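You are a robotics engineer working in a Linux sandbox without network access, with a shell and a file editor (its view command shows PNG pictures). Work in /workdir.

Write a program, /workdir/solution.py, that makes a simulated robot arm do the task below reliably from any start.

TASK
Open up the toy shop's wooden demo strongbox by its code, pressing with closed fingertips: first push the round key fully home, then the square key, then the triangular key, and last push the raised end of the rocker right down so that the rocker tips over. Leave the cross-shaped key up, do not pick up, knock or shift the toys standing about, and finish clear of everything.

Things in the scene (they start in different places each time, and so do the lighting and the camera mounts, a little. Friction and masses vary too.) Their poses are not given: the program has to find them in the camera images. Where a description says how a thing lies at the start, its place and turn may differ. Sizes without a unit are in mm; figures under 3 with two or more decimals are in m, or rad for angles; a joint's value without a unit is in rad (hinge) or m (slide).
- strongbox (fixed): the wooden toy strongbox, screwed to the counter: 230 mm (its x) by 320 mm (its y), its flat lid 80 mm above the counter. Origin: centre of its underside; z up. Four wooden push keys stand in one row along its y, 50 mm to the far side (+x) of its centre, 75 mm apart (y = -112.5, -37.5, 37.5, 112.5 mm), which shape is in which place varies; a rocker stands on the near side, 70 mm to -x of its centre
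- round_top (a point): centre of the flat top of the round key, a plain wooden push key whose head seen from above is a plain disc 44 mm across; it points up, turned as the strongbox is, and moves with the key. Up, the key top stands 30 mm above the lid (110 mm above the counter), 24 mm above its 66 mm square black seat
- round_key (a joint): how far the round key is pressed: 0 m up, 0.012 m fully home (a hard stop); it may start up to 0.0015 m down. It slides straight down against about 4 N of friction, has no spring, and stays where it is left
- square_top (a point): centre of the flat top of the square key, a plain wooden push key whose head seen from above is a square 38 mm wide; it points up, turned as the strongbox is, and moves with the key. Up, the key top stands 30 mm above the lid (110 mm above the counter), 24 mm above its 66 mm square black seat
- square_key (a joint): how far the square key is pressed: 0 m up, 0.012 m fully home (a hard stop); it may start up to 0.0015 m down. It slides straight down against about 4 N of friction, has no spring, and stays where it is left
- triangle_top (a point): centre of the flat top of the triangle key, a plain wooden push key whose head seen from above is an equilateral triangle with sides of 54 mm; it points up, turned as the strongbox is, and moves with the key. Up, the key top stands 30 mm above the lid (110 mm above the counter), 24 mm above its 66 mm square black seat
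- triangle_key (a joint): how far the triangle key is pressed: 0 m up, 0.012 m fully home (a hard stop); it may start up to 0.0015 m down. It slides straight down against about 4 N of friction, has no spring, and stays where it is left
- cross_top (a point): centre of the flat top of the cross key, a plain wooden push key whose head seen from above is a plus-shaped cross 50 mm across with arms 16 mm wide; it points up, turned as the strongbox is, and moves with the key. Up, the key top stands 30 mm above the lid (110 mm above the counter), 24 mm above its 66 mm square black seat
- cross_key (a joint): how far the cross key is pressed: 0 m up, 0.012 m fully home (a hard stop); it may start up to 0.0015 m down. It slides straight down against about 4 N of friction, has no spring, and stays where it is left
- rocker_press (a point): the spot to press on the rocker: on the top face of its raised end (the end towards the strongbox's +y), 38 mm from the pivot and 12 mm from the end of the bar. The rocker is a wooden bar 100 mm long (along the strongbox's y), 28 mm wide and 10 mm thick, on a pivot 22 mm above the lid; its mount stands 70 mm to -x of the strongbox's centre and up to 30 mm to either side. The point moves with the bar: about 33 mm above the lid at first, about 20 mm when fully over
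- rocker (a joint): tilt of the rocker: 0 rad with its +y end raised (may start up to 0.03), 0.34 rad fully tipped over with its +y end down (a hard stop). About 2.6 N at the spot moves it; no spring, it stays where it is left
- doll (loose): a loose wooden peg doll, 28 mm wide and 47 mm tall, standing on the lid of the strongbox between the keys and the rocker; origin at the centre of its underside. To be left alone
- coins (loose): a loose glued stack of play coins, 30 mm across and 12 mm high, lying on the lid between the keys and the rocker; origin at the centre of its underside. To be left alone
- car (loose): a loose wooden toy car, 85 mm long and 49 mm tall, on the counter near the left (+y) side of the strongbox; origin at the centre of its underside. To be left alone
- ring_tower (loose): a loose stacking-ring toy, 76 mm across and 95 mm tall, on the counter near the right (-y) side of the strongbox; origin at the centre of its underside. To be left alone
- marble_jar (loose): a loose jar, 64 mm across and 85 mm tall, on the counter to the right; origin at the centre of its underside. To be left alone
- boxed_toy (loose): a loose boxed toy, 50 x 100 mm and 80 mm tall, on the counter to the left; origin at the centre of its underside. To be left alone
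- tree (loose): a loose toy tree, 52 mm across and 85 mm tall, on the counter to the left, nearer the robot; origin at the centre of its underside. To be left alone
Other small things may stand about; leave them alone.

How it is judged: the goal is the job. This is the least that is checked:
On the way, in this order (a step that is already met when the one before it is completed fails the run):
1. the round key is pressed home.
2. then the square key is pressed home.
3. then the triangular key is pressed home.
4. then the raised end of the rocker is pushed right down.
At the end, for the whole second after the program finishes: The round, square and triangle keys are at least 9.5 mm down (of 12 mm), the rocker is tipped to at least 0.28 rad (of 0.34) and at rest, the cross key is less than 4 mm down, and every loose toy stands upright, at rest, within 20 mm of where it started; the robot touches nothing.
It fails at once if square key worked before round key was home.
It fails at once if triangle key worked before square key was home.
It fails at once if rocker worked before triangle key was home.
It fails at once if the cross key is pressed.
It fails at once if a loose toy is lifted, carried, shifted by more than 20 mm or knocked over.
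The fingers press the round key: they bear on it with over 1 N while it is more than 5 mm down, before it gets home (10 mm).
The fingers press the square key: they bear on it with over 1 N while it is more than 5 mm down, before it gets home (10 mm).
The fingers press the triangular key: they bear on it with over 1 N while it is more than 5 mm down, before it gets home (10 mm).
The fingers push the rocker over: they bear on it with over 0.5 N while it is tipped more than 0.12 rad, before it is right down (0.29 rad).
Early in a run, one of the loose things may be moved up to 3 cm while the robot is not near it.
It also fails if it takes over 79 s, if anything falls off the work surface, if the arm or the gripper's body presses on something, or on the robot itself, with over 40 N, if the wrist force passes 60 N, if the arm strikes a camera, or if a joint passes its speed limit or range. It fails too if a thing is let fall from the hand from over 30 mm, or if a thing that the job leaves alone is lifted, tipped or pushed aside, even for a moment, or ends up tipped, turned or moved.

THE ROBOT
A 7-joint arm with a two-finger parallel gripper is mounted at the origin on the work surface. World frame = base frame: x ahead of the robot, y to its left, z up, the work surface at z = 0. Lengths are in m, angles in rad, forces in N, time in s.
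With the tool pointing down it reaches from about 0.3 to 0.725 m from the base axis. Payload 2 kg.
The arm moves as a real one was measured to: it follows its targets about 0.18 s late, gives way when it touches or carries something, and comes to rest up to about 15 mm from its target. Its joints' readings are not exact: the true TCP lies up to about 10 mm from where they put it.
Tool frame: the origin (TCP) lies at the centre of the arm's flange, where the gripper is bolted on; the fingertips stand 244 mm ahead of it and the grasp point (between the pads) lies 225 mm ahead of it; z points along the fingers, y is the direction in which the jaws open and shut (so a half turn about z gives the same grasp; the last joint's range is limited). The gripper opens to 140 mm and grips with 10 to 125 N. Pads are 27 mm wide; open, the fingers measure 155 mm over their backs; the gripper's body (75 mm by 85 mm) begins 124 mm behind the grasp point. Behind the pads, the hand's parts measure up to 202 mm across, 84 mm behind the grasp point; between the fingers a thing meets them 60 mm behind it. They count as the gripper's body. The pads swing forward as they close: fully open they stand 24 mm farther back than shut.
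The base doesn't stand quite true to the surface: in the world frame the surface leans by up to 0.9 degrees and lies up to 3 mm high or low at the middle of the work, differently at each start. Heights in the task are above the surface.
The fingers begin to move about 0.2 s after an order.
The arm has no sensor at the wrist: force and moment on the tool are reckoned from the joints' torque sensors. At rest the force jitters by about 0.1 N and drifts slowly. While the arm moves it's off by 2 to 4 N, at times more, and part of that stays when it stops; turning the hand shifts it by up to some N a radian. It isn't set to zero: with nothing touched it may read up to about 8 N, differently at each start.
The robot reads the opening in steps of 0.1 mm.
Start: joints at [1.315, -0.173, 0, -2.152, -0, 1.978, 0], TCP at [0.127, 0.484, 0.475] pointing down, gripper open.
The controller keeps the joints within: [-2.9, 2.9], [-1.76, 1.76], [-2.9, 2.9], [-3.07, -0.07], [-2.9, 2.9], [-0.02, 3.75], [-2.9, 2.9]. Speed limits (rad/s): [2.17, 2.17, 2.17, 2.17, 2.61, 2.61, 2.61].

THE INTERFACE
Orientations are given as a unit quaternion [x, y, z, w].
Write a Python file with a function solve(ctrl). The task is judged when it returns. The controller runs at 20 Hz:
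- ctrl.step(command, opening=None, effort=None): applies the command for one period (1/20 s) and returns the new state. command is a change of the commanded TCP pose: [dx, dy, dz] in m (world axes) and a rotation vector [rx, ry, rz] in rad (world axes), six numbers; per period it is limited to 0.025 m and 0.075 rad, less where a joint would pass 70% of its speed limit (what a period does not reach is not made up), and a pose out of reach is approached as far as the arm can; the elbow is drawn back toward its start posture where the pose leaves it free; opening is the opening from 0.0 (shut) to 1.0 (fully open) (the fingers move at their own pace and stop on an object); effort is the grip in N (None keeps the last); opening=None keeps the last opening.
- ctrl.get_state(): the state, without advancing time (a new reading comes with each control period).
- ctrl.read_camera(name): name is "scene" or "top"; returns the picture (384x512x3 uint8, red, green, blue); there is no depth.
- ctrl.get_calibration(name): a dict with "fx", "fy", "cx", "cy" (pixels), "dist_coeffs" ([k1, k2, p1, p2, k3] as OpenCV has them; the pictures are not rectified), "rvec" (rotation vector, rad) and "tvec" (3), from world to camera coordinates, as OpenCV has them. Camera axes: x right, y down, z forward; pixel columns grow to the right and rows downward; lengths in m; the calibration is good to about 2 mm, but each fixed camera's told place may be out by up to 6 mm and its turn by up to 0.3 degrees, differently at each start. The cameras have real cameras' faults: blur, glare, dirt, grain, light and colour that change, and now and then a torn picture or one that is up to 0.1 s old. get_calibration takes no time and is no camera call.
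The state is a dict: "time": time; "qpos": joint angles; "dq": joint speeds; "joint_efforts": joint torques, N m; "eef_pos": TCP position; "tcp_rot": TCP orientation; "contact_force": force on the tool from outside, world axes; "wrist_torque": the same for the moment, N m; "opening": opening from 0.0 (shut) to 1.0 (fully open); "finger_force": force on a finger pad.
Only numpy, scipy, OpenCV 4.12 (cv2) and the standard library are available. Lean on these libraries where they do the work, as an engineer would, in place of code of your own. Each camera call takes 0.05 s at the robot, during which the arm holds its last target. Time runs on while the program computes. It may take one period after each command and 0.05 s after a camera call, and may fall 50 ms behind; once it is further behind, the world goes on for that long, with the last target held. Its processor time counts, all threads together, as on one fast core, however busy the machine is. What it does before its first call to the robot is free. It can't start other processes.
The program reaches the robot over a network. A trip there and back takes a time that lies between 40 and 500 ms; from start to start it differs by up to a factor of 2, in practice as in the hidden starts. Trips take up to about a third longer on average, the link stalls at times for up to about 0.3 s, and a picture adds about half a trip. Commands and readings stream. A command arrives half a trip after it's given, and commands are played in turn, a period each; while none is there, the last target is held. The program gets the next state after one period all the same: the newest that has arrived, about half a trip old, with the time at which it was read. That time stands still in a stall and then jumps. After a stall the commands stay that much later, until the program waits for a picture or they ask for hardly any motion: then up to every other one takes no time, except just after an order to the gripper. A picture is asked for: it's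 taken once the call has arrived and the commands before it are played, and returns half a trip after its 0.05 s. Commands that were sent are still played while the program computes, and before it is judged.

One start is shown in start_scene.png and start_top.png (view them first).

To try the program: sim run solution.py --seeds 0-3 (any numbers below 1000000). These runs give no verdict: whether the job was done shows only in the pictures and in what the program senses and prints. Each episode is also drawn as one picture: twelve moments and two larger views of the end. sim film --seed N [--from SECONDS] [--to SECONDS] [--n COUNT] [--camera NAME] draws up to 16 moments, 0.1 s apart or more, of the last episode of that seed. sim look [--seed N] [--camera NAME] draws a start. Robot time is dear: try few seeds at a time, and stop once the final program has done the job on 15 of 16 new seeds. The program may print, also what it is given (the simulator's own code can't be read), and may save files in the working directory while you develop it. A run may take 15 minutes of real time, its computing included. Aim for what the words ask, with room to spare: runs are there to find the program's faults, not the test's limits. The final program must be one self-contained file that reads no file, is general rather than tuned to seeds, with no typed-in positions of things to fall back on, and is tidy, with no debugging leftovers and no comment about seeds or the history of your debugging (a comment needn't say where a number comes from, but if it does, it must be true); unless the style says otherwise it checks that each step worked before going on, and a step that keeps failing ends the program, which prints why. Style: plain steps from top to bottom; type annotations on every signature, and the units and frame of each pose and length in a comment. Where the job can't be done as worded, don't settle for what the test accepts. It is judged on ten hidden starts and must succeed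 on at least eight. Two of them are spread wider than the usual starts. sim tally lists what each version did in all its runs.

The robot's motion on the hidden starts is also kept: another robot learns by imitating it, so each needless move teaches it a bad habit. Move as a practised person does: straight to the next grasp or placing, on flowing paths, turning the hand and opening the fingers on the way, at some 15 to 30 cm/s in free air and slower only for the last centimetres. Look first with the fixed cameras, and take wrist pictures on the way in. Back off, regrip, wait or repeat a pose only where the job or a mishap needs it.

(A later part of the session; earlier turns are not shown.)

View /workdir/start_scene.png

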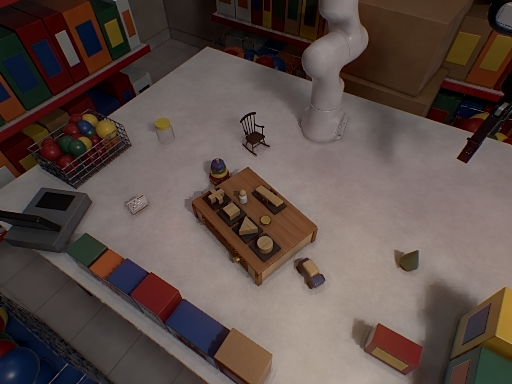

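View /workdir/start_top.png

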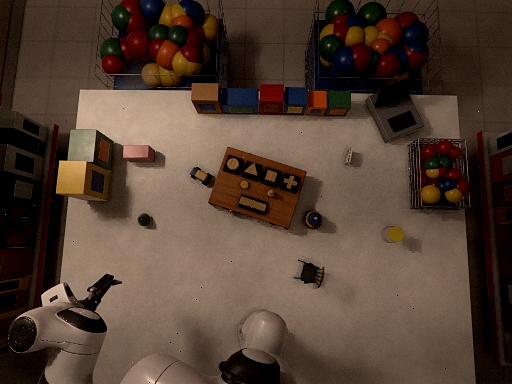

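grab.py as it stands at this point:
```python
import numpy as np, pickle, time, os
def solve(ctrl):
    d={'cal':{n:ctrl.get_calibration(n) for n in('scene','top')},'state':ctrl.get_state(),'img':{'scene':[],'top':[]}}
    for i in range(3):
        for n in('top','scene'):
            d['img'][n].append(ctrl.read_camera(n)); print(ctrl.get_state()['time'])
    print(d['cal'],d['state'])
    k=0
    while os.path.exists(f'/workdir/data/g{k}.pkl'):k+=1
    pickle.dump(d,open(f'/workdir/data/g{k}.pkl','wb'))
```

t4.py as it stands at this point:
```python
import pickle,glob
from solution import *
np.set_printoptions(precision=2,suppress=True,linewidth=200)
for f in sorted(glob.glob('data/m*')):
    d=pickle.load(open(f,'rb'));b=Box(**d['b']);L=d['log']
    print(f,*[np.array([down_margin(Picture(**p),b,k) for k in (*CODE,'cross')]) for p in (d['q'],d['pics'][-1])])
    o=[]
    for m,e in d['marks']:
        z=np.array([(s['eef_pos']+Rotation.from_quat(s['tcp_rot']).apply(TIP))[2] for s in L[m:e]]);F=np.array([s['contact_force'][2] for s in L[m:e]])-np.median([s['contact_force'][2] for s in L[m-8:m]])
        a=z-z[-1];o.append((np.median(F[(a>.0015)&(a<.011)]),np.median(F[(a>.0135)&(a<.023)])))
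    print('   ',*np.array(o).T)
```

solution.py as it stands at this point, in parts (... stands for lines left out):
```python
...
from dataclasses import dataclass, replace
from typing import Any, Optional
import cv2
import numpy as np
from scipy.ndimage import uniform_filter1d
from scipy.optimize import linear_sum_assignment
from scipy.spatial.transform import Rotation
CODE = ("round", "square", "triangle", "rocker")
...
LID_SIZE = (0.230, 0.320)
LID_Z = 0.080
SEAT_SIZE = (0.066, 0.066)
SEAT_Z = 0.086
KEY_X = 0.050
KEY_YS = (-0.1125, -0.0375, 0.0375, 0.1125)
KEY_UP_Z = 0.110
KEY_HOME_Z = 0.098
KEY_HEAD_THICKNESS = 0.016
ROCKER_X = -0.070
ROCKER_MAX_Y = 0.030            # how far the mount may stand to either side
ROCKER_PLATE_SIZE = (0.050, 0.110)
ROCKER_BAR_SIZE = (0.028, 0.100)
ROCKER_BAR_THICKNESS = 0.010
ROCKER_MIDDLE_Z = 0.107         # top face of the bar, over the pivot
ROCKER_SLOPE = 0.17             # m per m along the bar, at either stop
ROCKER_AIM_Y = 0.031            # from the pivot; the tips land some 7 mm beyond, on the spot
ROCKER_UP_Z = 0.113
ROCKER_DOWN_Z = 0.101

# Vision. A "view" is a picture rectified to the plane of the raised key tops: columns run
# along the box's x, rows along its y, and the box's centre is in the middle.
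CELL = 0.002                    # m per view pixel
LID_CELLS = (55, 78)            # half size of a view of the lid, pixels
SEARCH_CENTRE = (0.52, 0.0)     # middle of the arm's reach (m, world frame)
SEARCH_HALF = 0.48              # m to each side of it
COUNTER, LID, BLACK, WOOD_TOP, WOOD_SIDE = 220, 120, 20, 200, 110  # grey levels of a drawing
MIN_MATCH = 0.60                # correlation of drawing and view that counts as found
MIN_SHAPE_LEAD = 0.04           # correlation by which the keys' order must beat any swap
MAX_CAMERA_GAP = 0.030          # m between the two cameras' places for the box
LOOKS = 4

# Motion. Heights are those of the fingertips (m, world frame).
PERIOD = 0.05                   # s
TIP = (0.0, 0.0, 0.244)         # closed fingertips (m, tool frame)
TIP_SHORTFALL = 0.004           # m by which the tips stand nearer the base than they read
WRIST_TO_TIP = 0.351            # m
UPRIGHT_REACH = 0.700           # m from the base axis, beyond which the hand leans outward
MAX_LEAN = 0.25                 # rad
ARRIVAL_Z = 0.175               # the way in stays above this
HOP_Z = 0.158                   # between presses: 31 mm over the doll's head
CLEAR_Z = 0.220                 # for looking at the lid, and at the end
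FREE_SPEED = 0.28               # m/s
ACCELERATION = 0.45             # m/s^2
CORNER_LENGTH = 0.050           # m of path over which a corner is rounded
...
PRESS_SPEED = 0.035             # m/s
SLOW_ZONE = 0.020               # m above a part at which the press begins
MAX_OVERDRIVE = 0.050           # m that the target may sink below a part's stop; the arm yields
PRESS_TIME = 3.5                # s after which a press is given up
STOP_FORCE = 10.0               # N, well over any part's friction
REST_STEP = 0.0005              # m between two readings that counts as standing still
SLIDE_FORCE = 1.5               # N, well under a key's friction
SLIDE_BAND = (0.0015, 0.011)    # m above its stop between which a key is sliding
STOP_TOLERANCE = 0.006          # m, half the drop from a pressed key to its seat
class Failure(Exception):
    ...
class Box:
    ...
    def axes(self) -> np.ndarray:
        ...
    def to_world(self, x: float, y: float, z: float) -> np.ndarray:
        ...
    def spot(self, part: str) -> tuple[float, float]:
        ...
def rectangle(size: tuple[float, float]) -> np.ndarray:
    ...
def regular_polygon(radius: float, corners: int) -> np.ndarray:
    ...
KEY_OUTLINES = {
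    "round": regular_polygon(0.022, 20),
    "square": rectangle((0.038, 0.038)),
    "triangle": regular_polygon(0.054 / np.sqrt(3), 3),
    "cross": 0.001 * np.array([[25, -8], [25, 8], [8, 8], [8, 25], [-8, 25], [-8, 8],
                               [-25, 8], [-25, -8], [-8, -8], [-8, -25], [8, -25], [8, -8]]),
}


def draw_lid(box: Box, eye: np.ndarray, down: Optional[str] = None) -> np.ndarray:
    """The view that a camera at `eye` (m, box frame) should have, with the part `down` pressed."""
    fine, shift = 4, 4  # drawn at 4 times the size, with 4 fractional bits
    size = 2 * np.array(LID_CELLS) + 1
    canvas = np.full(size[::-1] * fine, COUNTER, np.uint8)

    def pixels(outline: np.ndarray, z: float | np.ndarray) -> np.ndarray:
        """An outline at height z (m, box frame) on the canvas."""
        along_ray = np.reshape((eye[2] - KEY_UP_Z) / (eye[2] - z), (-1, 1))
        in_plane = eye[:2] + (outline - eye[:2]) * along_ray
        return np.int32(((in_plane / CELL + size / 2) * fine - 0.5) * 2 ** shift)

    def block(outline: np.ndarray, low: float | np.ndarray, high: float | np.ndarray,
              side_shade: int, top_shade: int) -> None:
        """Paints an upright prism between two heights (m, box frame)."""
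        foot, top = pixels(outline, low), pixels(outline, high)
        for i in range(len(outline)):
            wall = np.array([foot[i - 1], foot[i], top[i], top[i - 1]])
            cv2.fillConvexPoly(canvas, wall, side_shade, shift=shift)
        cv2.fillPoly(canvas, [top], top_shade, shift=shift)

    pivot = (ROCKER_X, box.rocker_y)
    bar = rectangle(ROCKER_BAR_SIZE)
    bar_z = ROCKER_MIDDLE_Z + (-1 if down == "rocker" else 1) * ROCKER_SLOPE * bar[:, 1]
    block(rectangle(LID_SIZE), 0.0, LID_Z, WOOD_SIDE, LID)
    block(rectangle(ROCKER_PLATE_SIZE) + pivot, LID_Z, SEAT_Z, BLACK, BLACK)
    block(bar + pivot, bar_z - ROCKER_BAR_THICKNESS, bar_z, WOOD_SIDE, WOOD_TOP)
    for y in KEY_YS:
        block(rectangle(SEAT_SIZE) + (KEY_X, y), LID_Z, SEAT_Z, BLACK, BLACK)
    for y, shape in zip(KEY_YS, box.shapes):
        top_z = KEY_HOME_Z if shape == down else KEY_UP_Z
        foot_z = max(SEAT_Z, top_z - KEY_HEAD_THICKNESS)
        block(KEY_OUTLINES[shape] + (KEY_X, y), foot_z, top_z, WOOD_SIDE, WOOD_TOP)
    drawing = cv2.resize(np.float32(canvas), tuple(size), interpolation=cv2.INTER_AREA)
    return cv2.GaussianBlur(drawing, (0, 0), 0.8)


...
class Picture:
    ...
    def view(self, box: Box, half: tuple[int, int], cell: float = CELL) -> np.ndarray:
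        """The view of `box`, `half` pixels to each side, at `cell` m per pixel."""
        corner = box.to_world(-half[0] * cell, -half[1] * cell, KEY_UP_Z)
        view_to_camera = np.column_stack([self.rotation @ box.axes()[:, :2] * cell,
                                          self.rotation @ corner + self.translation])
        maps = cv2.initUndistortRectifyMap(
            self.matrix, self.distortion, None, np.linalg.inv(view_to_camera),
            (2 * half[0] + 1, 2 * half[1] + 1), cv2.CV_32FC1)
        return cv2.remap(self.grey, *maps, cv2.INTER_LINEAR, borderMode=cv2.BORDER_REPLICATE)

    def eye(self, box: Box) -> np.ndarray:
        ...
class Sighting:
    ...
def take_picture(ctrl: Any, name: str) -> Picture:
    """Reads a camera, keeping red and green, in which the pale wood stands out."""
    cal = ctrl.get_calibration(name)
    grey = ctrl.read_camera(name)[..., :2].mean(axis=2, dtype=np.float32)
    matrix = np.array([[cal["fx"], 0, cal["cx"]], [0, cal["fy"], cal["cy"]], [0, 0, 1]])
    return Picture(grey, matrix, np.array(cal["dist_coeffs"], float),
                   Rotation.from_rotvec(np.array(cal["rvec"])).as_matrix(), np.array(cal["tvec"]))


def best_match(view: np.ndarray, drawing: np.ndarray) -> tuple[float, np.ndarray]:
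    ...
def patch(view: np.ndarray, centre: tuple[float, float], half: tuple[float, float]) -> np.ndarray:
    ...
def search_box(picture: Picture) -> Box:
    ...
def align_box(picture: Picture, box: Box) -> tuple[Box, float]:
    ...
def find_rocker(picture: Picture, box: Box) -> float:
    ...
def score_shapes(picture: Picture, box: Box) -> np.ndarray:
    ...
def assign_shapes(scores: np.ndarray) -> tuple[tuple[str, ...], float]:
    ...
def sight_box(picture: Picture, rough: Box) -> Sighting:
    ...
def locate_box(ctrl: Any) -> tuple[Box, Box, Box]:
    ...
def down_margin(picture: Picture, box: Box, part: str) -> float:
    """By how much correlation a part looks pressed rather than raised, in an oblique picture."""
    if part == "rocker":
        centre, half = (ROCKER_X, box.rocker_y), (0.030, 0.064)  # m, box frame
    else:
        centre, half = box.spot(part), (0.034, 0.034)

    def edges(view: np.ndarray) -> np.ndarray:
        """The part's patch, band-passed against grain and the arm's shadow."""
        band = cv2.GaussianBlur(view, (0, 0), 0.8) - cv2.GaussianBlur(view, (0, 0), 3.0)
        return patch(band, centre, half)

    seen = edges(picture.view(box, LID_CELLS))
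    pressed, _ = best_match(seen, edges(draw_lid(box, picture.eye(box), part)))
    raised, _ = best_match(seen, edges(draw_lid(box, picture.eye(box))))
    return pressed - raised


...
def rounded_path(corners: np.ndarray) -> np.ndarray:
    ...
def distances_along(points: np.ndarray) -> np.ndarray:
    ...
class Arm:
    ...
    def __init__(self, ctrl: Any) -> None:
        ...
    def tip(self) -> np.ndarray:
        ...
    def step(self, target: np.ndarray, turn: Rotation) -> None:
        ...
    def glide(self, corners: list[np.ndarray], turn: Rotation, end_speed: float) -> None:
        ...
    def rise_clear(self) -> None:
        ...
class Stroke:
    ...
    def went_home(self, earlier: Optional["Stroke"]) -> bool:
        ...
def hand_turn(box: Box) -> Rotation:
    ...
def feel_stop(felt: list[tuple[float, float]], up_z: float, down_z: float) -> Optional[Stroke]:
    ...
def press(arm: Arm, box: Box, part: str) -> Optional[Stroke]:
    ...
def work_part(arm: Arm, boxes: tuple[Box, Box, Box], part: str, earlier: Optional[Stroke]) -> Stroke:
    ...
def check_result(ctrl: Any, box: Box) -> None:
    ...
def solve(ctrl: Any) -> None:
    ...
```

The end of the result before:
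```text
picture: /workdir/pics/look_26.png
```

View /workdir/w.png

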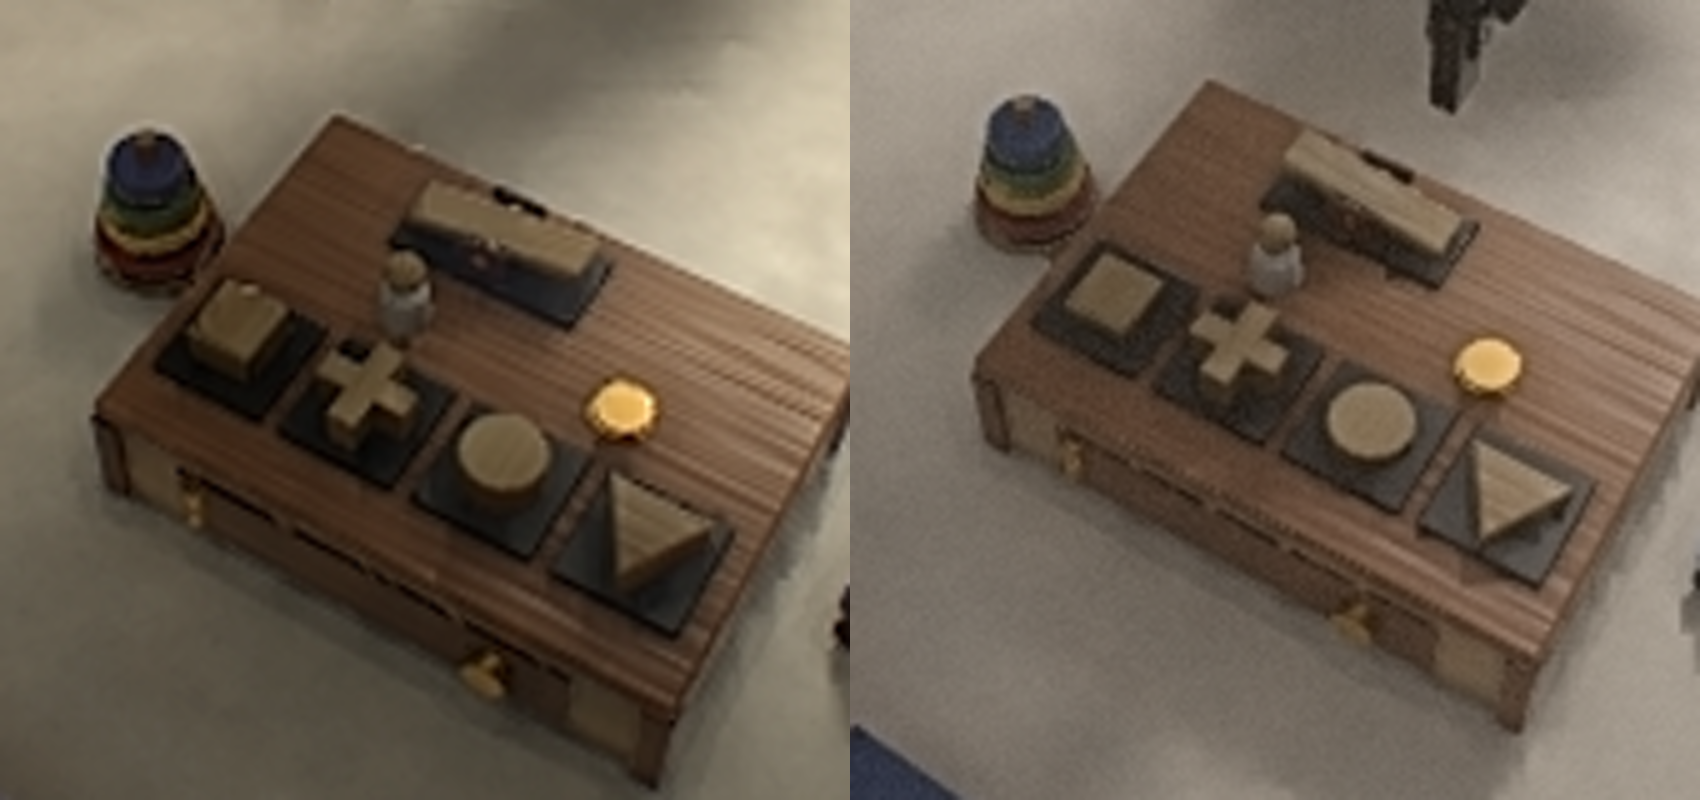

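```bash
cd /workdir; sim run grab.py --seeds 18 >/dev/null; for s in $(seq 10 33); do sim look --seed $s --camera scene >/dev/null; done; ls pics | grep -c look
cat > t6.py <<'E'
import pickle,glob,sys,importlib
S=importlib.import_module(sys.argv[1]);globals().update({k:v for k,v in vars(S).items() if not k.startswith('__')})
class C:
    def __init__(s,cal,img): s.c=cal;s.i=img
    def get_calibration(s,n): return s.c[n]
    def read_camera(s,n): return s.i[n]
def show(tag,r): print(tag,r.box.xy.round(4),round(np.degrees(r.box.yaw),1),round(r.box.rocker_y,3),''.join(x[0] for x in r.box.shapes),round(r.match,2),round(assign_shapes(r.shape_scores)[1],3),end='  |  ')
for k in(0,1,2):
    d=pickle.load(open(f'data/g{k}.pkl','rb'));c=C(d['cal'],{n:d['img'][n][0] for n in d['img']})
    p=take_picture(c,'top');q=take_picture(c,'scene');a=sight_box(p,search_box(p));show(k,a);show('',sight_box(q,a.box));print()
for g in sorted(glob.glob('data/m*')):
    m=pickle.load(open(g,'rb'));p=Picture(**m['p']);a=sight_box(p,search_box(p));show('m',a);show('',sight_box(Picture(**m['q']),a.box));print()
for i in range(2,26):
    c=C(d['cal'],{'top':cv2.imread(f'pics/look_{i}.png')[...,::-1],'scene':cv2.imread(f'pics/look_{i+25}.png')[...,::-1]})
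    p=take_picture(c,'top');q=take_picture(c,'scene');show(i+8,sight_box(p,search_box(p)));show('',sight_box(q,search_box(q)));print()
# no box at this place
for n,pp in(('top',p),('scene',q)):print(n,[round(sight_box(pp,Box(np.array(xy),0.)).match,2) for xy in([.3,.3],[.8,0],[.5,-.5],[.6,0.],[.3,-.2],[.55,.6])])
E
python3 t6.py solution
```

```text
50
0 [ 0.5307 -0.1399] -21.3 0.008 ctrs 0.89 0.108  |   [ 0.5187 -0.1431] -21.0 0.008 ctrs 0.88 0.085  |  
1 [0.4857 0.1642] 10.3 0.028 rtsc 0.87 0.099  |   [0.4964 0.1571] 10.5 0.028 rtsc 0.89 0.119  |  
2 [0.5459 0.1002] 3.2 -0.028 scrt 0.76 0.095  |   [0.5477 0.1035] 1.3 -0.034 scrt 0.66 0.098  |  
m [0.4952 0.0342] 4.2 -0.026 tscr 0.91 0.116  |   [0.4971 0.033 ] 4.6 -0.026 tscr 0.87 0.111  |  
m [0.5039 0.1661] 8.3 -0.028 rcst 0.91 0.114  |   [0.4999 0.169 ] 8.8 -0.026 rcst 0.92 0.132  |  
m [ 0.5395 -0.0111] -11.0 0.016 crst 0.91 0.115  |   [ 0.5348 -0.0029] -10.9 0.014 crst 0.83 0.128  |  
m [ 0.5529 -0.0319] 27.6 -0.01 scrt 0.88 0.106  |   [ 0.5562 -0.0243] 27.2 -0.012 scrt 0.9 0.094  |  
m [0.5587 0.0543] 11.0 0.0 crts 0.84 0.126  |   [0.5636 0.057 ] 10.5 -0.002 crts 0.86 0.113  |  
m [ 0.5736 -0.1006] -15.6 -0.022 srtc 0.84 0.112  |   [ 0.5742 -0.102 ] -15.5 -0.026 srtc 0.84 0.049  |  
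10 [ 0.5798 -0.0201] -25.7 0.026 scrt 0.89 0.115  |   [ 0.5508 -0.0591] -26.8 0.028 scrt 0.82 0.058  |  
11 [ 0.5988 -0.1074] -10.7 -0.002 tsrc 0.88 0.115  |   [ 0.6239 -0.1237] -14.3 -0.002 tsrc 0.82 0.084  |  
12 [0.5887 0.0182] -25.0 0.022 stcr 0.87 0.12  |   [0.6042 0.0085] -28.8 0.02 stcr 0.82 0.081  |  
13 [0.4747 0.0405] -2.5 0.002 crts 0.89 0.128  |   [0.5019 0.0285] -3.0 -0.002 crts 0.84 0.123  |  
14 [ 0.4846 -0.1123] 19.5 -0.004 tcrs 0.82 0.113  |   [ 0.459  -0.1384] 17.1 -0.008 tcrs 0.9 0.103  |  
15 [0.5423 0.1837] -8.0 0.028 rcts 0.85 0.106  |   [0.5489 0.1799] -8.8 0.026 rcts 0.9 0.153  |  
16 [0.4851 0.0239] -18.1 -0.02 stcr 0.88 0.117  |   [0.5066 0.0339] -20.2 -0.024 stcr 0.79 0.093  |  
17 [ 0.4913 -0.1428] -15.1 -0.002 strc 0.9 0.111  |   [ 0.5203 -0.1466] -13.5 -0.006 strc 0.86 0.102  |  
18 [0.5459 0.1002] 3.2 -0.028 scrt 0.76 0.094  |   [0.5477 0.1035] 1.3 -0.034 scrt 0.64 0.104  |  
19 [0.444  0.2194] 4.0 -0.002 rcts 0.86 0.12  |   [0.4776 0.1948] 3.1 -0.004 rcts 0.87 0.098  |  
20 [ 0.5269 -0.0804] -31.4 -0.024 ctrs 0.8 0.108  |   [ 0.5177 -0.1172] -30.9 -0.032 ctrs 0.61 0.072  |  
21 [0.5581 0.0025] -32.0 -0.03 ctrs 0.85 0.114  |   [ 0.5769 -0.0456] -31.6 -0.03 ctrs 0.84 0.088  |  
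22 [ 0.5307 -0.0696] -9.1 0.0 rcts 0.88 0.115  |   [ 0.5446 -0.0475] -13.0 -0.002 rcts 0.85 0.096  |  
23 [0.4867 0.1535] -11.2 0.02 csrt 0.87 0.112  |   [0.5215 0.157 ] -13.4 0.016 csrt 0.82 0.155  |  
24 [ 0.4787 -0.0752] 6.9 -0.008 srct 0.91 0.113  |   [ 0.49   -0.0653] 5.0 -0.008 srct 0.85 0.115  |  
25 [0.577 0.025] 5.6 0.002 rcst 0.89 0.099  |   [0.586  0.0107] 0.2 0.002 rcst 0.83 0.153  |  
26 [ 0.5801 -0.1138] -18.7 0.022 tcsr 0.89 0.093  |   [ 0.5989 -0.0976] -18.0 0.024 tcsr 0.85 0.103  |  
27 [ 0.574  -0.0106] 6.7 -0.01 csrt 0.87 0.107  |   [0.5856 0.0013] 5.7 -0.008 csrt 0.8 0.151  |  
28 [0.5989 0.0507] -1.1 0.006 trcs 0.89 0.109  |   [0.6522 0.0384] -1.9 0.006 trcs 0.86 0.152  |  
29 [0.5354 0.1086] 10.6 0.016 rcts 0.89 0.125  |   [0.5694 0.1312] 6.3 0.012 rcts 0.8 0.108  |  
30 [ 0.5208 -0.0271] 8.9 0.028 crst 0.88 0.11  |   [ 0.566  -0.0443] 5.7 0.026 crst 0.89 0.112  |  
31 [ 0.5691 -0.0824] 18.5 0.002 rstc 0.84 0.12  |   [ 0.6167 -0.109 ] 21.0 0.002 rstc 0.81 0.131  |  
32 [0.5954 0.1404] -17.5 -0.004 rcst 0.82 0.125  |   [0.5753 0.1161] -18.7 -0.004 rcst 0.86 0.15  |  
33 [ 0.5937 -0.0649] -19.4 -0.014 rcst 0.85 0.114  |   [ 0.583  -0.0526] -20.6 -0.012 rcst 0.75 0.06  |  
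top [0.3, 0.0, 0.12, 0.55, 0.0, 0.18]
scene [0.58, 0.24, 0.23, 0.42, 0.54, 0.33]
```

```bash
cd /workdir; python3 - <<'E'
s=open('solution.py').read()
s=s.replace("    return cv2.GaussianBlur(drawing, (0, 0), 0.8)\n","    return band_pass(cv2.GaussianBlur(drawing, (0, 0), 0.8), CELL)\n")
s=s.replace("        return cv2.remap(self.grey, *maps, cv2.INTER_LINEAR, borderMode=cv2.BORDER_REPLICATE)\n","        view = cv2.remap(self.grey, *maps, cv2.INTER_LINEAR, borderMode=cv2.BORDER_REPLICATE)\n        return band_pass(view, cell)\n")
s=s.replace("def draw_lid(",'''def band_pass(view: np.ndarray, cell: float) -> np.ndarray:
    """A view (`cell` m per pixel) rid of grain, and of slow changes such as glare and shadow."""
    fine, coarse = (cv2.GaussianBlur(view, (0, 0), sigma / cell) for sigma in BAND)
    return fine - coarse


def draw_lid(''')
s=s.replace("MIN_MATCH =","BAND = (0.0016, 0.008)          # m, the finest and coarsest detail that is compared\nMIN_MATCH =",1)
a=s.index("\n    def edges(");b=s.index("    return pressed - raised")
s=s[:a]+'''    seen, eye = patch(picture.view(box, LID_CELLS), centre, half), picture.eye(box)
    pressed, _ = best_match(seen, patch(draw_lid(box, eye, part), centre, half))
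    raised, _ = best_match(seen, patch(draw_lid(box, eye), centre, half))
'''+s[b:]
open('s2.py','w').write(s)
E
python3 t6.py s2; sed 's/from solution/from s2/' t4.py | python3 - | grep data
```

```text
0 [ 0.5309 -0.1399] -21.4 0.008 ctrs 0.86 0.233  |   [ 0.5191 -0.1431] -21.1 0.008 ctrs 0.8 0.216  |  
1 [0.486  0.1642] 10.3 0.028 rtsc 0.87 0.233  |   [0.4966 0.1572] 10.4 0.028 rtsc 0.75 0.307  |  
2 [0.5455 0.1006] 3.1 -0.028 scrt 0.86 0.211  |   [0.5482 0.1035] 2.5 -0.03 scrt 0.63 0.224  |  
m [0.4954 0.0347] 4.0 -0.026 tscr 0.88 0.276  |   [0.4977 0.0328] 4.7 -0.026 tscr 0.75 0.352  |  
m [0.5044 0.1664] 8.2 -0.028 rcst 0.87 0.265  |   [0.5002 0.1689] 8.7 -0.026 rcst 0.83 0.303  |  
m [ 0.5397 -0.0109] -11.0 0.016 crst 0.88 0.271  |   [ 0.5355 -0.0024] -10.8 0.014 crst 0.74 0.373  |  
m [ 0.5532 -0.0316] 27.5 -0.01 scrt 0.84 0.262  |   [ 0.5561 -0.0243] 27.1 -0.012 scrt 0.78 0.277  |  
m [0.5586 0.0547] 10.8 0.0 crts 0.84 0.309  |   [0.5635 0.057 ] 11.1 0.0 crts 0.77 0.326  |  
m [ 0.5734 -0.1011] -15.5 -0.022 srtc 0.86 0.258  |   [ 0.5744 -0.1015] -15.5 -0.026 srtc 0.77 0.235  |  
10 [ 0.58   -0.0201] -25.7 0.026 scrt 0.84 0.263  |   [ 0.5509 -0.0588] -26.8 0.028 scrt 0.76 0.217  |  
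11 [ 0.599  -0.1082] -10.3 0.0 tsrc 0.83 0.272  |   [ 0.6241 -0.1232] -14.1 -0.004 tsrc 0.72 0.253  |  
12 [0.5888 0.0182] -24.9 0.022 stcr 0.85 0.259  |   [0.6047 0.0087] -28.8 0.02 stcr 0.71 0.196  |  
13 [0.4749 0.0408] -2.6 0.002 crts 0.86 0.288  |   [0.5027 0.0287] -3.2 -0.002 crts 0.62 0.321  |  
14 [ 0.4853 -0.1126] 19.6 -0.004 tcrs 0.83 0.272  |   [ 0.46   -0.1381] 17.6 -0.008 tcrs 0.7 0.294  |  
15 [0.5425 0.1839] -7.9 0.028 rcts 0.85 0.236  |   [0.5492 0.1799] -8.8 0.026 rcts 0.83 0.372  |  
16 [0.4852 0.0242] -18.2 -0.022 stcr 0.87 0.258  |   [0.5078 0.0336] -20.2 -0.024 stcr 0.7 0.332  |  
17 [ 0.4916 -0.143 ] -15.1 -0.002 strc 0.83 0.245  |   [ 0.5205 -0.1468] -13.3 -0.004 strc 0.75 0.345  |  
18 [0.5456 0.101 ] 2.9 -0.03 scrt 0.87 0.207  |   [0.5481 0.1034] 2.5 -0.03 scrt 0.63 0.249  |  
19 [0.4441 0.2194] 4.1 -0.002 rcts 0.89 0.257  |   [0.479  0.1948] 3.0 -0.004 rcts 0.71 0.276  |  
20 [ 0.5263 -0.0813] -31.2 -0.022 ctrs 0.82 0.256  |   [ 0.8137 -0.1571] 4.0 0.05 rstc 0.26 0.008  |  
21 [0.5584 0.0029] -32.2 -0.032 ctrs 0.85 0.257  |   [ 0.577  -0.0452] -31.8 -0.032 ctrs 0.81 0.2  |  
22 [ 0.5309 -0.0696] -9.3 0.0 rcts 0.83 0.264  |   [ 0.5448 -0.0468] -13.2 -0.004 rcts 0.68 0.287  |  
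23 [0.4872 0.1536] -11.1 0.02 csrt 0.85 0.267  |   [0.523 0.158] -14.2 0.014 csrt 0.59 0.473  |  
24 [ 0.4789 -0.0752] 6.9 -0.008 srct 0.89 0.255  |   [ 0.4906 -0.0649] 5.1 -0.008 srct 0.78 0.455  |  
25 [0.5771 0.0247] 5.7 0.002 rcst 0.85 0.228  |   [0.5865 0.0113] -0.2 0.0 rcst 0.64 0.458  |  
26 [ 0.5798 -0.1147] -18.5 0.024 tcsr 0.87 0.213  |   [ 0.5992 -0.0975] -17.8 0.024 tcsr 0.78 0.278  |  
27 [ 0.5741 -0.0108] 6.7 -0.01 csrt 0.86 0.254  |   [0.5866 0.0025] 5.1 -0.01 csrt 0.62 0.47  |  
28 [0.5991 0.0504] -1.1 0.006 trcs 0.86 0.249  |   [0.6527 0.0386] -1.9 0.006 trcs 0.79 0.406  |  
29 [0.5356 0.109 ] 10.4 0.016 rcts 0.84 0.278  |   [0.5698 0.1335] 5.3 0.008 rcts 0.56 0.248  |  
30 [ 0.5211 -0.0274] 9.0 0.028 crst 0.87 0.259  |   [ 0.5674 -0.0439] 5.7 0.026 crst 0.78 0.38  |  
31 [ 0.5695 -0.0831] 18.8 0.004 rstc 0.78 0.265  |   [ 0.617  -0.1085] 21.3 0.004 rstc 0.62 0.424  |  
32 [0.5954 0.1408] -17.7 -0.004 rcst 0.81 0.287  |   [0.5757 0.1165] -18.6 -0.004 rcst 0.8 0.385  |  
33 [ 0.5937 -0.0654] -19.2 -0.012 rcst 0.77 0.244  |   [ 0.5838 -0.0514] -20.6 -0.014 rcst 0.65 0.112  |  
top [0.13, 0.21, 0.1, 0.56, 0.1, 0.22]
scene [0.2, 0.12, 0.13, 0.12, 0.08, 0.0]
data/m4961.pkl [-0.3  -0.49 -0.37 -0.31 -0.47] [ 0.27  0.4   0.51  0.2  -0.47]
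data/m5018.pkl [-0.29 -0.24 -0.52 -0.34 -0.22] [ 0.31  0.31  0.39  0.35 -0.2 ]
data/m5371.pkl [-0.34 -0.51 -0.4  -0.31 -0.27] [ 0.42  0.35  0.08  0.22 -0.27]
data/m5545.pkl [-0.31 -0.37 -0.57 -0.37 -0.35] [ 0.26  0.38  0.24  0.33 -0.32]
data/m5611.pkl [-0.46 -0.37 -0.56 -0.26 -0.38] [ 0.31  0.13  0.15  0.18 -0.37]
data/m5738.pkl [-0.38 -0.45 -0.49 -0.31 -0.43] [ 0.37  0.3   0.41  0.23 -0.31]
```

```bash
cd /workdir; sed -e 's/^MIN_MATCH = 0.60 /MIN_MATCH = 0.45 /' -e 's/^MIN_SHAPE_LEAD = 0.04/MIN_SHAPE_LEAD = 0.08/' s2.py > solution.py; python3 -c "
import cv2,numpy as np
cv2.imwrite('w.png',np.hstack([cv2.resize(cv2.imread(f'pics/look_{i}.png')[130:310,160:360],None,fx=4,fy=4,interpolation=cv2.INTER_CUBIC) for i in(37,50)]))"; cat solution.py wrap.py > dev.py;  for s in 18 20; do sim run dev.py --seeds $s; done
```

View /workdir/w.png

```text
seed 18: ran (21.8 s, 0.41 s of it while the program computed)
  peaks (forces smoothed over 0.04 s; joint_speed as a share of its limit): {'wrist_N': 29.11, 'joint_speed': 0.38}
  printed:
       Stroke(height_error=np.float64(0.007529352835600078), slid=np.True_) [-1.1 -2.9 42. ] r 0.616
    round: home
       Stroke(height_error=np.float64(0.007224305955102456), slid=np.True_) [ 1.5  2.4 41.7] r 0.606
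    square: home
       Stroke(height_error=np.float64(0.007891640415001178), slid=np.True_) [-4.5  2.  42.4] r 0.634
    triangle: home
       Stroke(height_error=np.float64(0.0049395018425812676), slid=np.True_) [ 1.3  3.5 41.2] r 0.491
    rocker: home
       margin round 0.11
       margin square 0.49
       margin triangle -0.12
       margin rocker 0.15
       margin cross -0.49
       margin round 0.1
       margin square 0.48
       margin triangle -0.12
       margin rocker 0.14
       margin cross -0.49
       margin round 0.11
       margin square 0.49
       margin triangle -0.12
       margin rocker 0.14
       margin cross -0.49
       margin round 0.11
       margin square 0.49
       margin triangle -0.12
       margin rocker 0.14
       margin cross -0.49
    stopped: in the last picture these do not stand as they should: triangle
seed 18 drawn, picture: /workdir/pics/film_15_18.png
1 run
seed 20: ran (22.8 s, 1.27 s of it while the program computed)
  peaks (forces smoothed over 0.04 s; joint_speed as a share of its limit): {'wrist_N': 22.33, 'joint_speed': 0.29}
  printed:
       Stroke(height_error=np.float64(0.0068474759481901015), slid=np.True_) [-1.2 -2.3 29.1] r 0.609
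    round: home
       Stroke(height_error=np.float64(0.006756926057579021), slid=np.True_) [-5.6  1.2 36. ] r 0.641
    square: home
       Stroke(height_error=np.float64(0.006911724083025844), slid=np.True_) [-0.1  4.  32.7] r 0.586
    triangle: home
       Stroke(height_error=np.float64(0.005447954969877378), slid=np.True_) [-0.7  5.9 32.9] r 0.488
    rocker: home
       margin round 0.06
       margin square -0.08
       margin triangle 0.24
       margin rocker -0.05
       margin cross -0.48
       margin round 0.06
       margin square -0.08
       margin triangle 0.23
       margin rocker -0.08
       margin cross -0.48
       margin round 0.06
       margin square -0.07
       margin triangle 0.23
       margin rocker -0.08
       margin cross -0.48
       margin round 0.05
       margin square -0.08
       margin triangle 0.23
       margin rocker -0.08
       margin cross -0.48
    stopped: in the last picture these do not stand as they should: square, rocker
seed 20 drawn, picture: /workdir/pics/film_16_20.png
1 run
```

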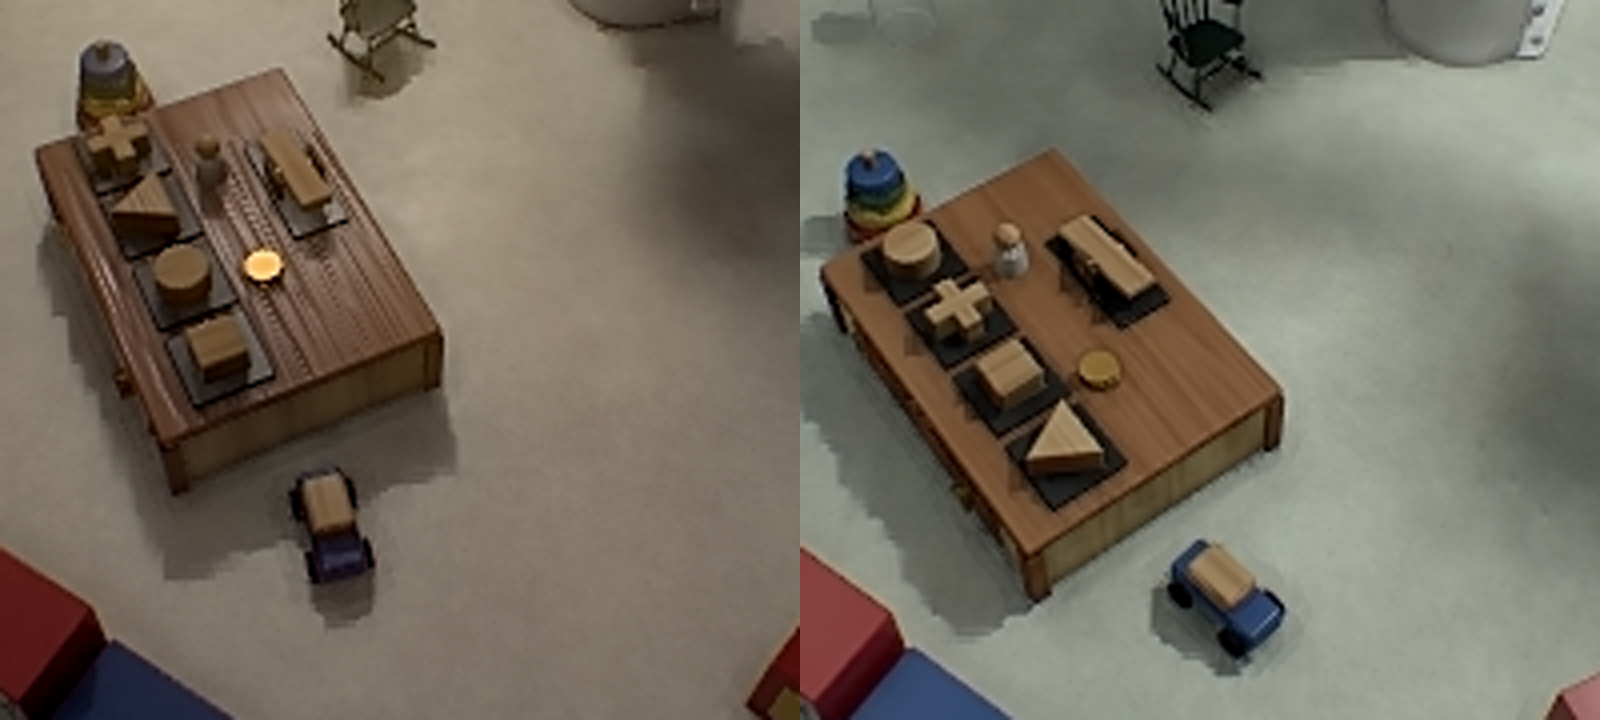

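```bash
cd /workdir; python3 - <<'E'
s=open('solution.py').read()
old=s[s.index('    """Reads a camera'):s.index("    matrix = np.array([[cal")]
for name,al,lv in(('a5',.5,'85, 111, 15, 148, 90'),('a75',.75,'42, 99, 10, 121, 80'),('a1',1.,'0, 87, 0, 95, 70')):
    t=s.replace(old,f'''    """Reads a camera. Taking blue from red keeps the wood bright and damps white glare."""
    cal = ctrl.get_calibration(name)
    red, _, blue = cv2.split(np.float32(ctrl.read_camera(name)))
    balance = float(np.median((red[MIDDLE] + 1) / (blue[MIDDLE] + 1)))  # the counter is grey
    grey = red - GLARE_SHARE * balance * blue
''').replace("220, 120, 20, 200, 110",lv).replace("BAND = (0.0016",f"MIDDLE = np.s_[96:288, 128:384]  # of a picture, mostly counter\nGLARE_SHARE = {al}              # of the blue that is taken from the red\nBAND = (0.0016",1)
    open(name+'.py','w').write(t)
E
cat > t7.py <<'E'
import pickle,glob,importlib,numpy as np,cv2
np.set_printoptions(precision=2,suppress=True,linewidth=220)
class C:
    def __init__(s,cal,img): s.c=cal;s.i=img
    def get_calibration(s,n): return s.c[n]
    def read_camera(s,n): return s.i[n]
cal=pickle.load(open('data/g2.pkl','rb'))['cal']
for m in('solution','a5','a75','a1'):
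    S=importlib.import_module(m);o=[];print(m)
    for i in range(2,26):
        c=C(cal,{'top':cv2.imread(f'pics/look_{i}.png')[...,::-1],'scene':cv2.imread(f'pics/look_{i+25}.png')[...,::-1]})
        p,q=S.take_picture(c,'top'),S.take_picture(c,'scene');a,b=S.sight_box(p,S.search_box(p)),S.sight_box(q,S.search_box(q))
        o.append([a.match,S.assign_shapes(a.shape_scores)[1],b.match,S.assign_shapes(b.shape_scores)[1],max(S.down_margin(q,b.box,k) for k in(*S.CODE,'cross')),a.box.shapes==b.box.shapes])
    print(np.array(o).T)
    for e,g in((0,1),(1,0)):
        d=pickle.load(open(f'data/g{g}.pkl','rb'));E=pickle.load(open(f'data/e{e}.pkl','rb'))
        q=S.take_picture(C(d['cal'],{'scene':d['img']['scene'][0]}),'scene');b=S.sight_box(q,S.search_box(q))
        q=S.take_picture(C(d['cal'],{'scene':E['pics'][4]}),'scene');print(b.box.xy*1e3,np.array([S.down_margin(q,b.box,k) for k in(*S.CODE,'cross')]))
E
python3 t7.py
```

```text
solution
[[ 0.84  0.83  0.85  0.86  0.83  0.85  0.87  0.83  0.87  0.89  0.82  0.85  0.83  0.85  0.89  0.85  0.87  0.86  0.86  0.84  0.87  0.78  0.81  0.77]
 [ 0.26  0.27  0.26  0.29  0.27  0.24  0.26  0.25  0.21  0.26  0.26  0.26  0.26  0.27  0.25  0.23  0.21  0.25  0.25  0.28  0.26  0.26  0.29  0.24]
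 [ 0.76  0.72  0.71  0.62  0.7   0.83  0.7   0.75  0.63  0.71  0.26  0.81  0.68  0.59  0.78  0.64  0.78  0.62  0.79  0.56  0.78  0.62  0.8   0.65]
 [ 0.22  0.25  0.2   0.32  0.29  0.37  0.33  0.34  0.25  0.28  0.01  0.2   0.29  0.47  0.45  0.46  0.28  0.47  0.41  0.25  0.38  0.42  0.38  0.11]
 [-0.11 -0.28 -0.17 -0.28 -0.12 -0.15 -0.31 -0.36 -0.17 -0.21  0.04 -0.01 -0.14 -0.23 -0.36 -0.28 -0.38 -0.11 -0.32 -0.11 -0.27 -0.25 -0.26 -0.1 ]
 [ 1.    1.    1.    1.    1.    1.    1.    1.    1.    1.    0.    1.    1.    1.    1.    1.    1.    1.    1.    1.    1.    1.    1.    1.  ]]
[496.62 157.18] [ 0.32  0.13  0.3   0.23 -0.5 ]
[ 519.05 -143.09] [ 0.34  0.34  0.38  0.31 -0.47]
a5
[[ 0.9   0.87  0.9   0.89  0.86  0.9   0.89  0.89  0.9   0.94  0.89  0.88  0.87  0.89  0.93  0.86  0.9   0.86  0.88  0.87  0.89  0.82  0.87  0.86]
 [ 0.22  0.22  0.22  0.22  0.22  0.18  0.21  0.21  0.18  0.22  0.21  0.18  0.22  0.22  0.2   0.19  0.18  0.19  0.21  0.22  0.22  0.23  0.22  0.19]
 [ 0.8   0.76  0.8   0.72  0.68  0.81  0.75  0.72  0.3   0.82  0.49  0.88  0.78  0.78  0.81  0.74  0.82  0.76  0.86  0.73  0.78  0.61  0.85  0.75]
 [ 0.14  0.21  0.17  0.33  0.26  0.36  0.24  0.29  0.    0.25  0.12  0.15  0.29  0.45  0.5   0.42  0.24  0.42  0.37  0.27  0.36  0.38  0.36  0.1 ]
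 [-0.06 -0.27 -0.12 -0.09 -0.12 -0.09 -0.26 -0.3   0.04 -0.13 -0.08 -0.07 -0.04 -0.17 -0.27 -0.23 -0.28 -0.01 -0.18  0.03 -0.26 -0.25 -0.15 -0.07]
 [ 1.    1.    1.    1.    1.    1.    1.    1.    0.    1.    1.    1.    1.    1.    1.    1.    1.    1.    1.    1.    1.    1.    1.    1.  ]]
[496.02 157.14] [ 0.24  0.09  0.28  0.23 -0.37]
[ 518.96 -143.31] [ 0.23  0.26  0.3   0.3  -0.44]
a75
[[ 0.88  0.85  0.88  0.87  0.85  0.88  0.86  0.88  0.88  0.91  0.88  0.85  0.86  0.84  0.91  0.84  0.9   0.84  0.85  0.84  0.88  0.8   0.83  0.84]
 [ 0.2   0.18  0.21  0.18  0.18  0.15  0.17  0.18  0.17  0.19  0.19  0.12  0.19  0.17  0.17  0.16  0.16  0.15  0.18  0.19  0.2   0.2   0.19  0.18]
 [ 0.79  0.77  0.78  0.7   0.71  0.82  0.75  0.32  0.31  0.8   0.58  0.86  0.72  0.75  0.8   0.73  0.81  0.72  0.86  0.72  0.8   0.61  0.85  0.74]
 [ 0.1   0.18  0.14  0.31  0.23  0.34  0.18  0.05  0.05  0.24  0.08  0.11  0.23  0.39  0.44  0.37  0.21  0.36  0.33  0.27  0.3   0.37  0.3   0.08]
 [-0.01 -0.2  -0.11 -0.02 -0.07 -0.06 -0.21  0.03  0.03 -0.09 -0.11 -0.05 -0.04 -0.09 -0.23 -0.2  -0.22  0.   -0.12  0.02 -0.22 -0.2  -0.11 -0.05]
 [ 1.    1.    1.    1.    1.    1.    1.    0.    0.    1.    1.    1.    1.    1.    1.    1.    1.    1.    1.    1.    1.    1.    1.    1.  ]]
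[496.08 157.75] [ 0.18  0.04  0.23  0.16 -0.33]
[ 519.16 -143.39] [ 0.16  0.2   0.22  0.22 -0.34]
a1
[[ 0.83  0.78  0.83  0.78  0.78  0.82  0.75  0.84  0.8   0.82  0.84  0.77  0.81  0.68  0.84  0.76  0.86  0.75  0.78  0.75  0.84  0.74  0.71  0.76]
 [ 0.14  0.1   0.17  0.1   0.12  0.09  0.1   0.13  0.13  0.14  0.15  0.03  0.16  0.1   0.12  0.09  0.13  0.08  0.12  0.15  0.17  0.15  0.11  0.13]
 [ 0.76  0.76  0.72  0.28  0.68  0.82  0.74  0.7   0.29  0.28  0.25  0.78  0.24  0.26  0.78  0.67  0.79  0.23  0.82  0.26  0.79  0.31  0.8   0.68]
 [ 0.04  0.1   0.09  0.01  0.13  0.26  0.1   0.11  0.04  0.07  0.04  0.06  0.01  0.06  0.28  0.27  0.17  0.02  0.2   0.02  0.19  0.03  0.16  0.05]
 [ 0.06 -0.1  -0.11  0.08  0.04 -0.02 -0.13 -0.01  0.02  0.04  0.05 -0.01 -0.01  0.02 -0.13 -0.16 -0.16  0.02 -0.05  0.07 -0.13  0.06 -0.08 -0.01]
 [ 1.    1.    1.    0.    1.    1.    1.    1.    0.    0.    0.    1.    0.    0.    1.    1.    1.    0.    1.    0.    1.    0.    1.    1.  ]]
[839.5   28.64] [-0.01 -0.02  0.03  0.03 -0.  ]
[ 520.27 -142.44] [ 0.03  0.09  0.05  0.06 -0.13]
```

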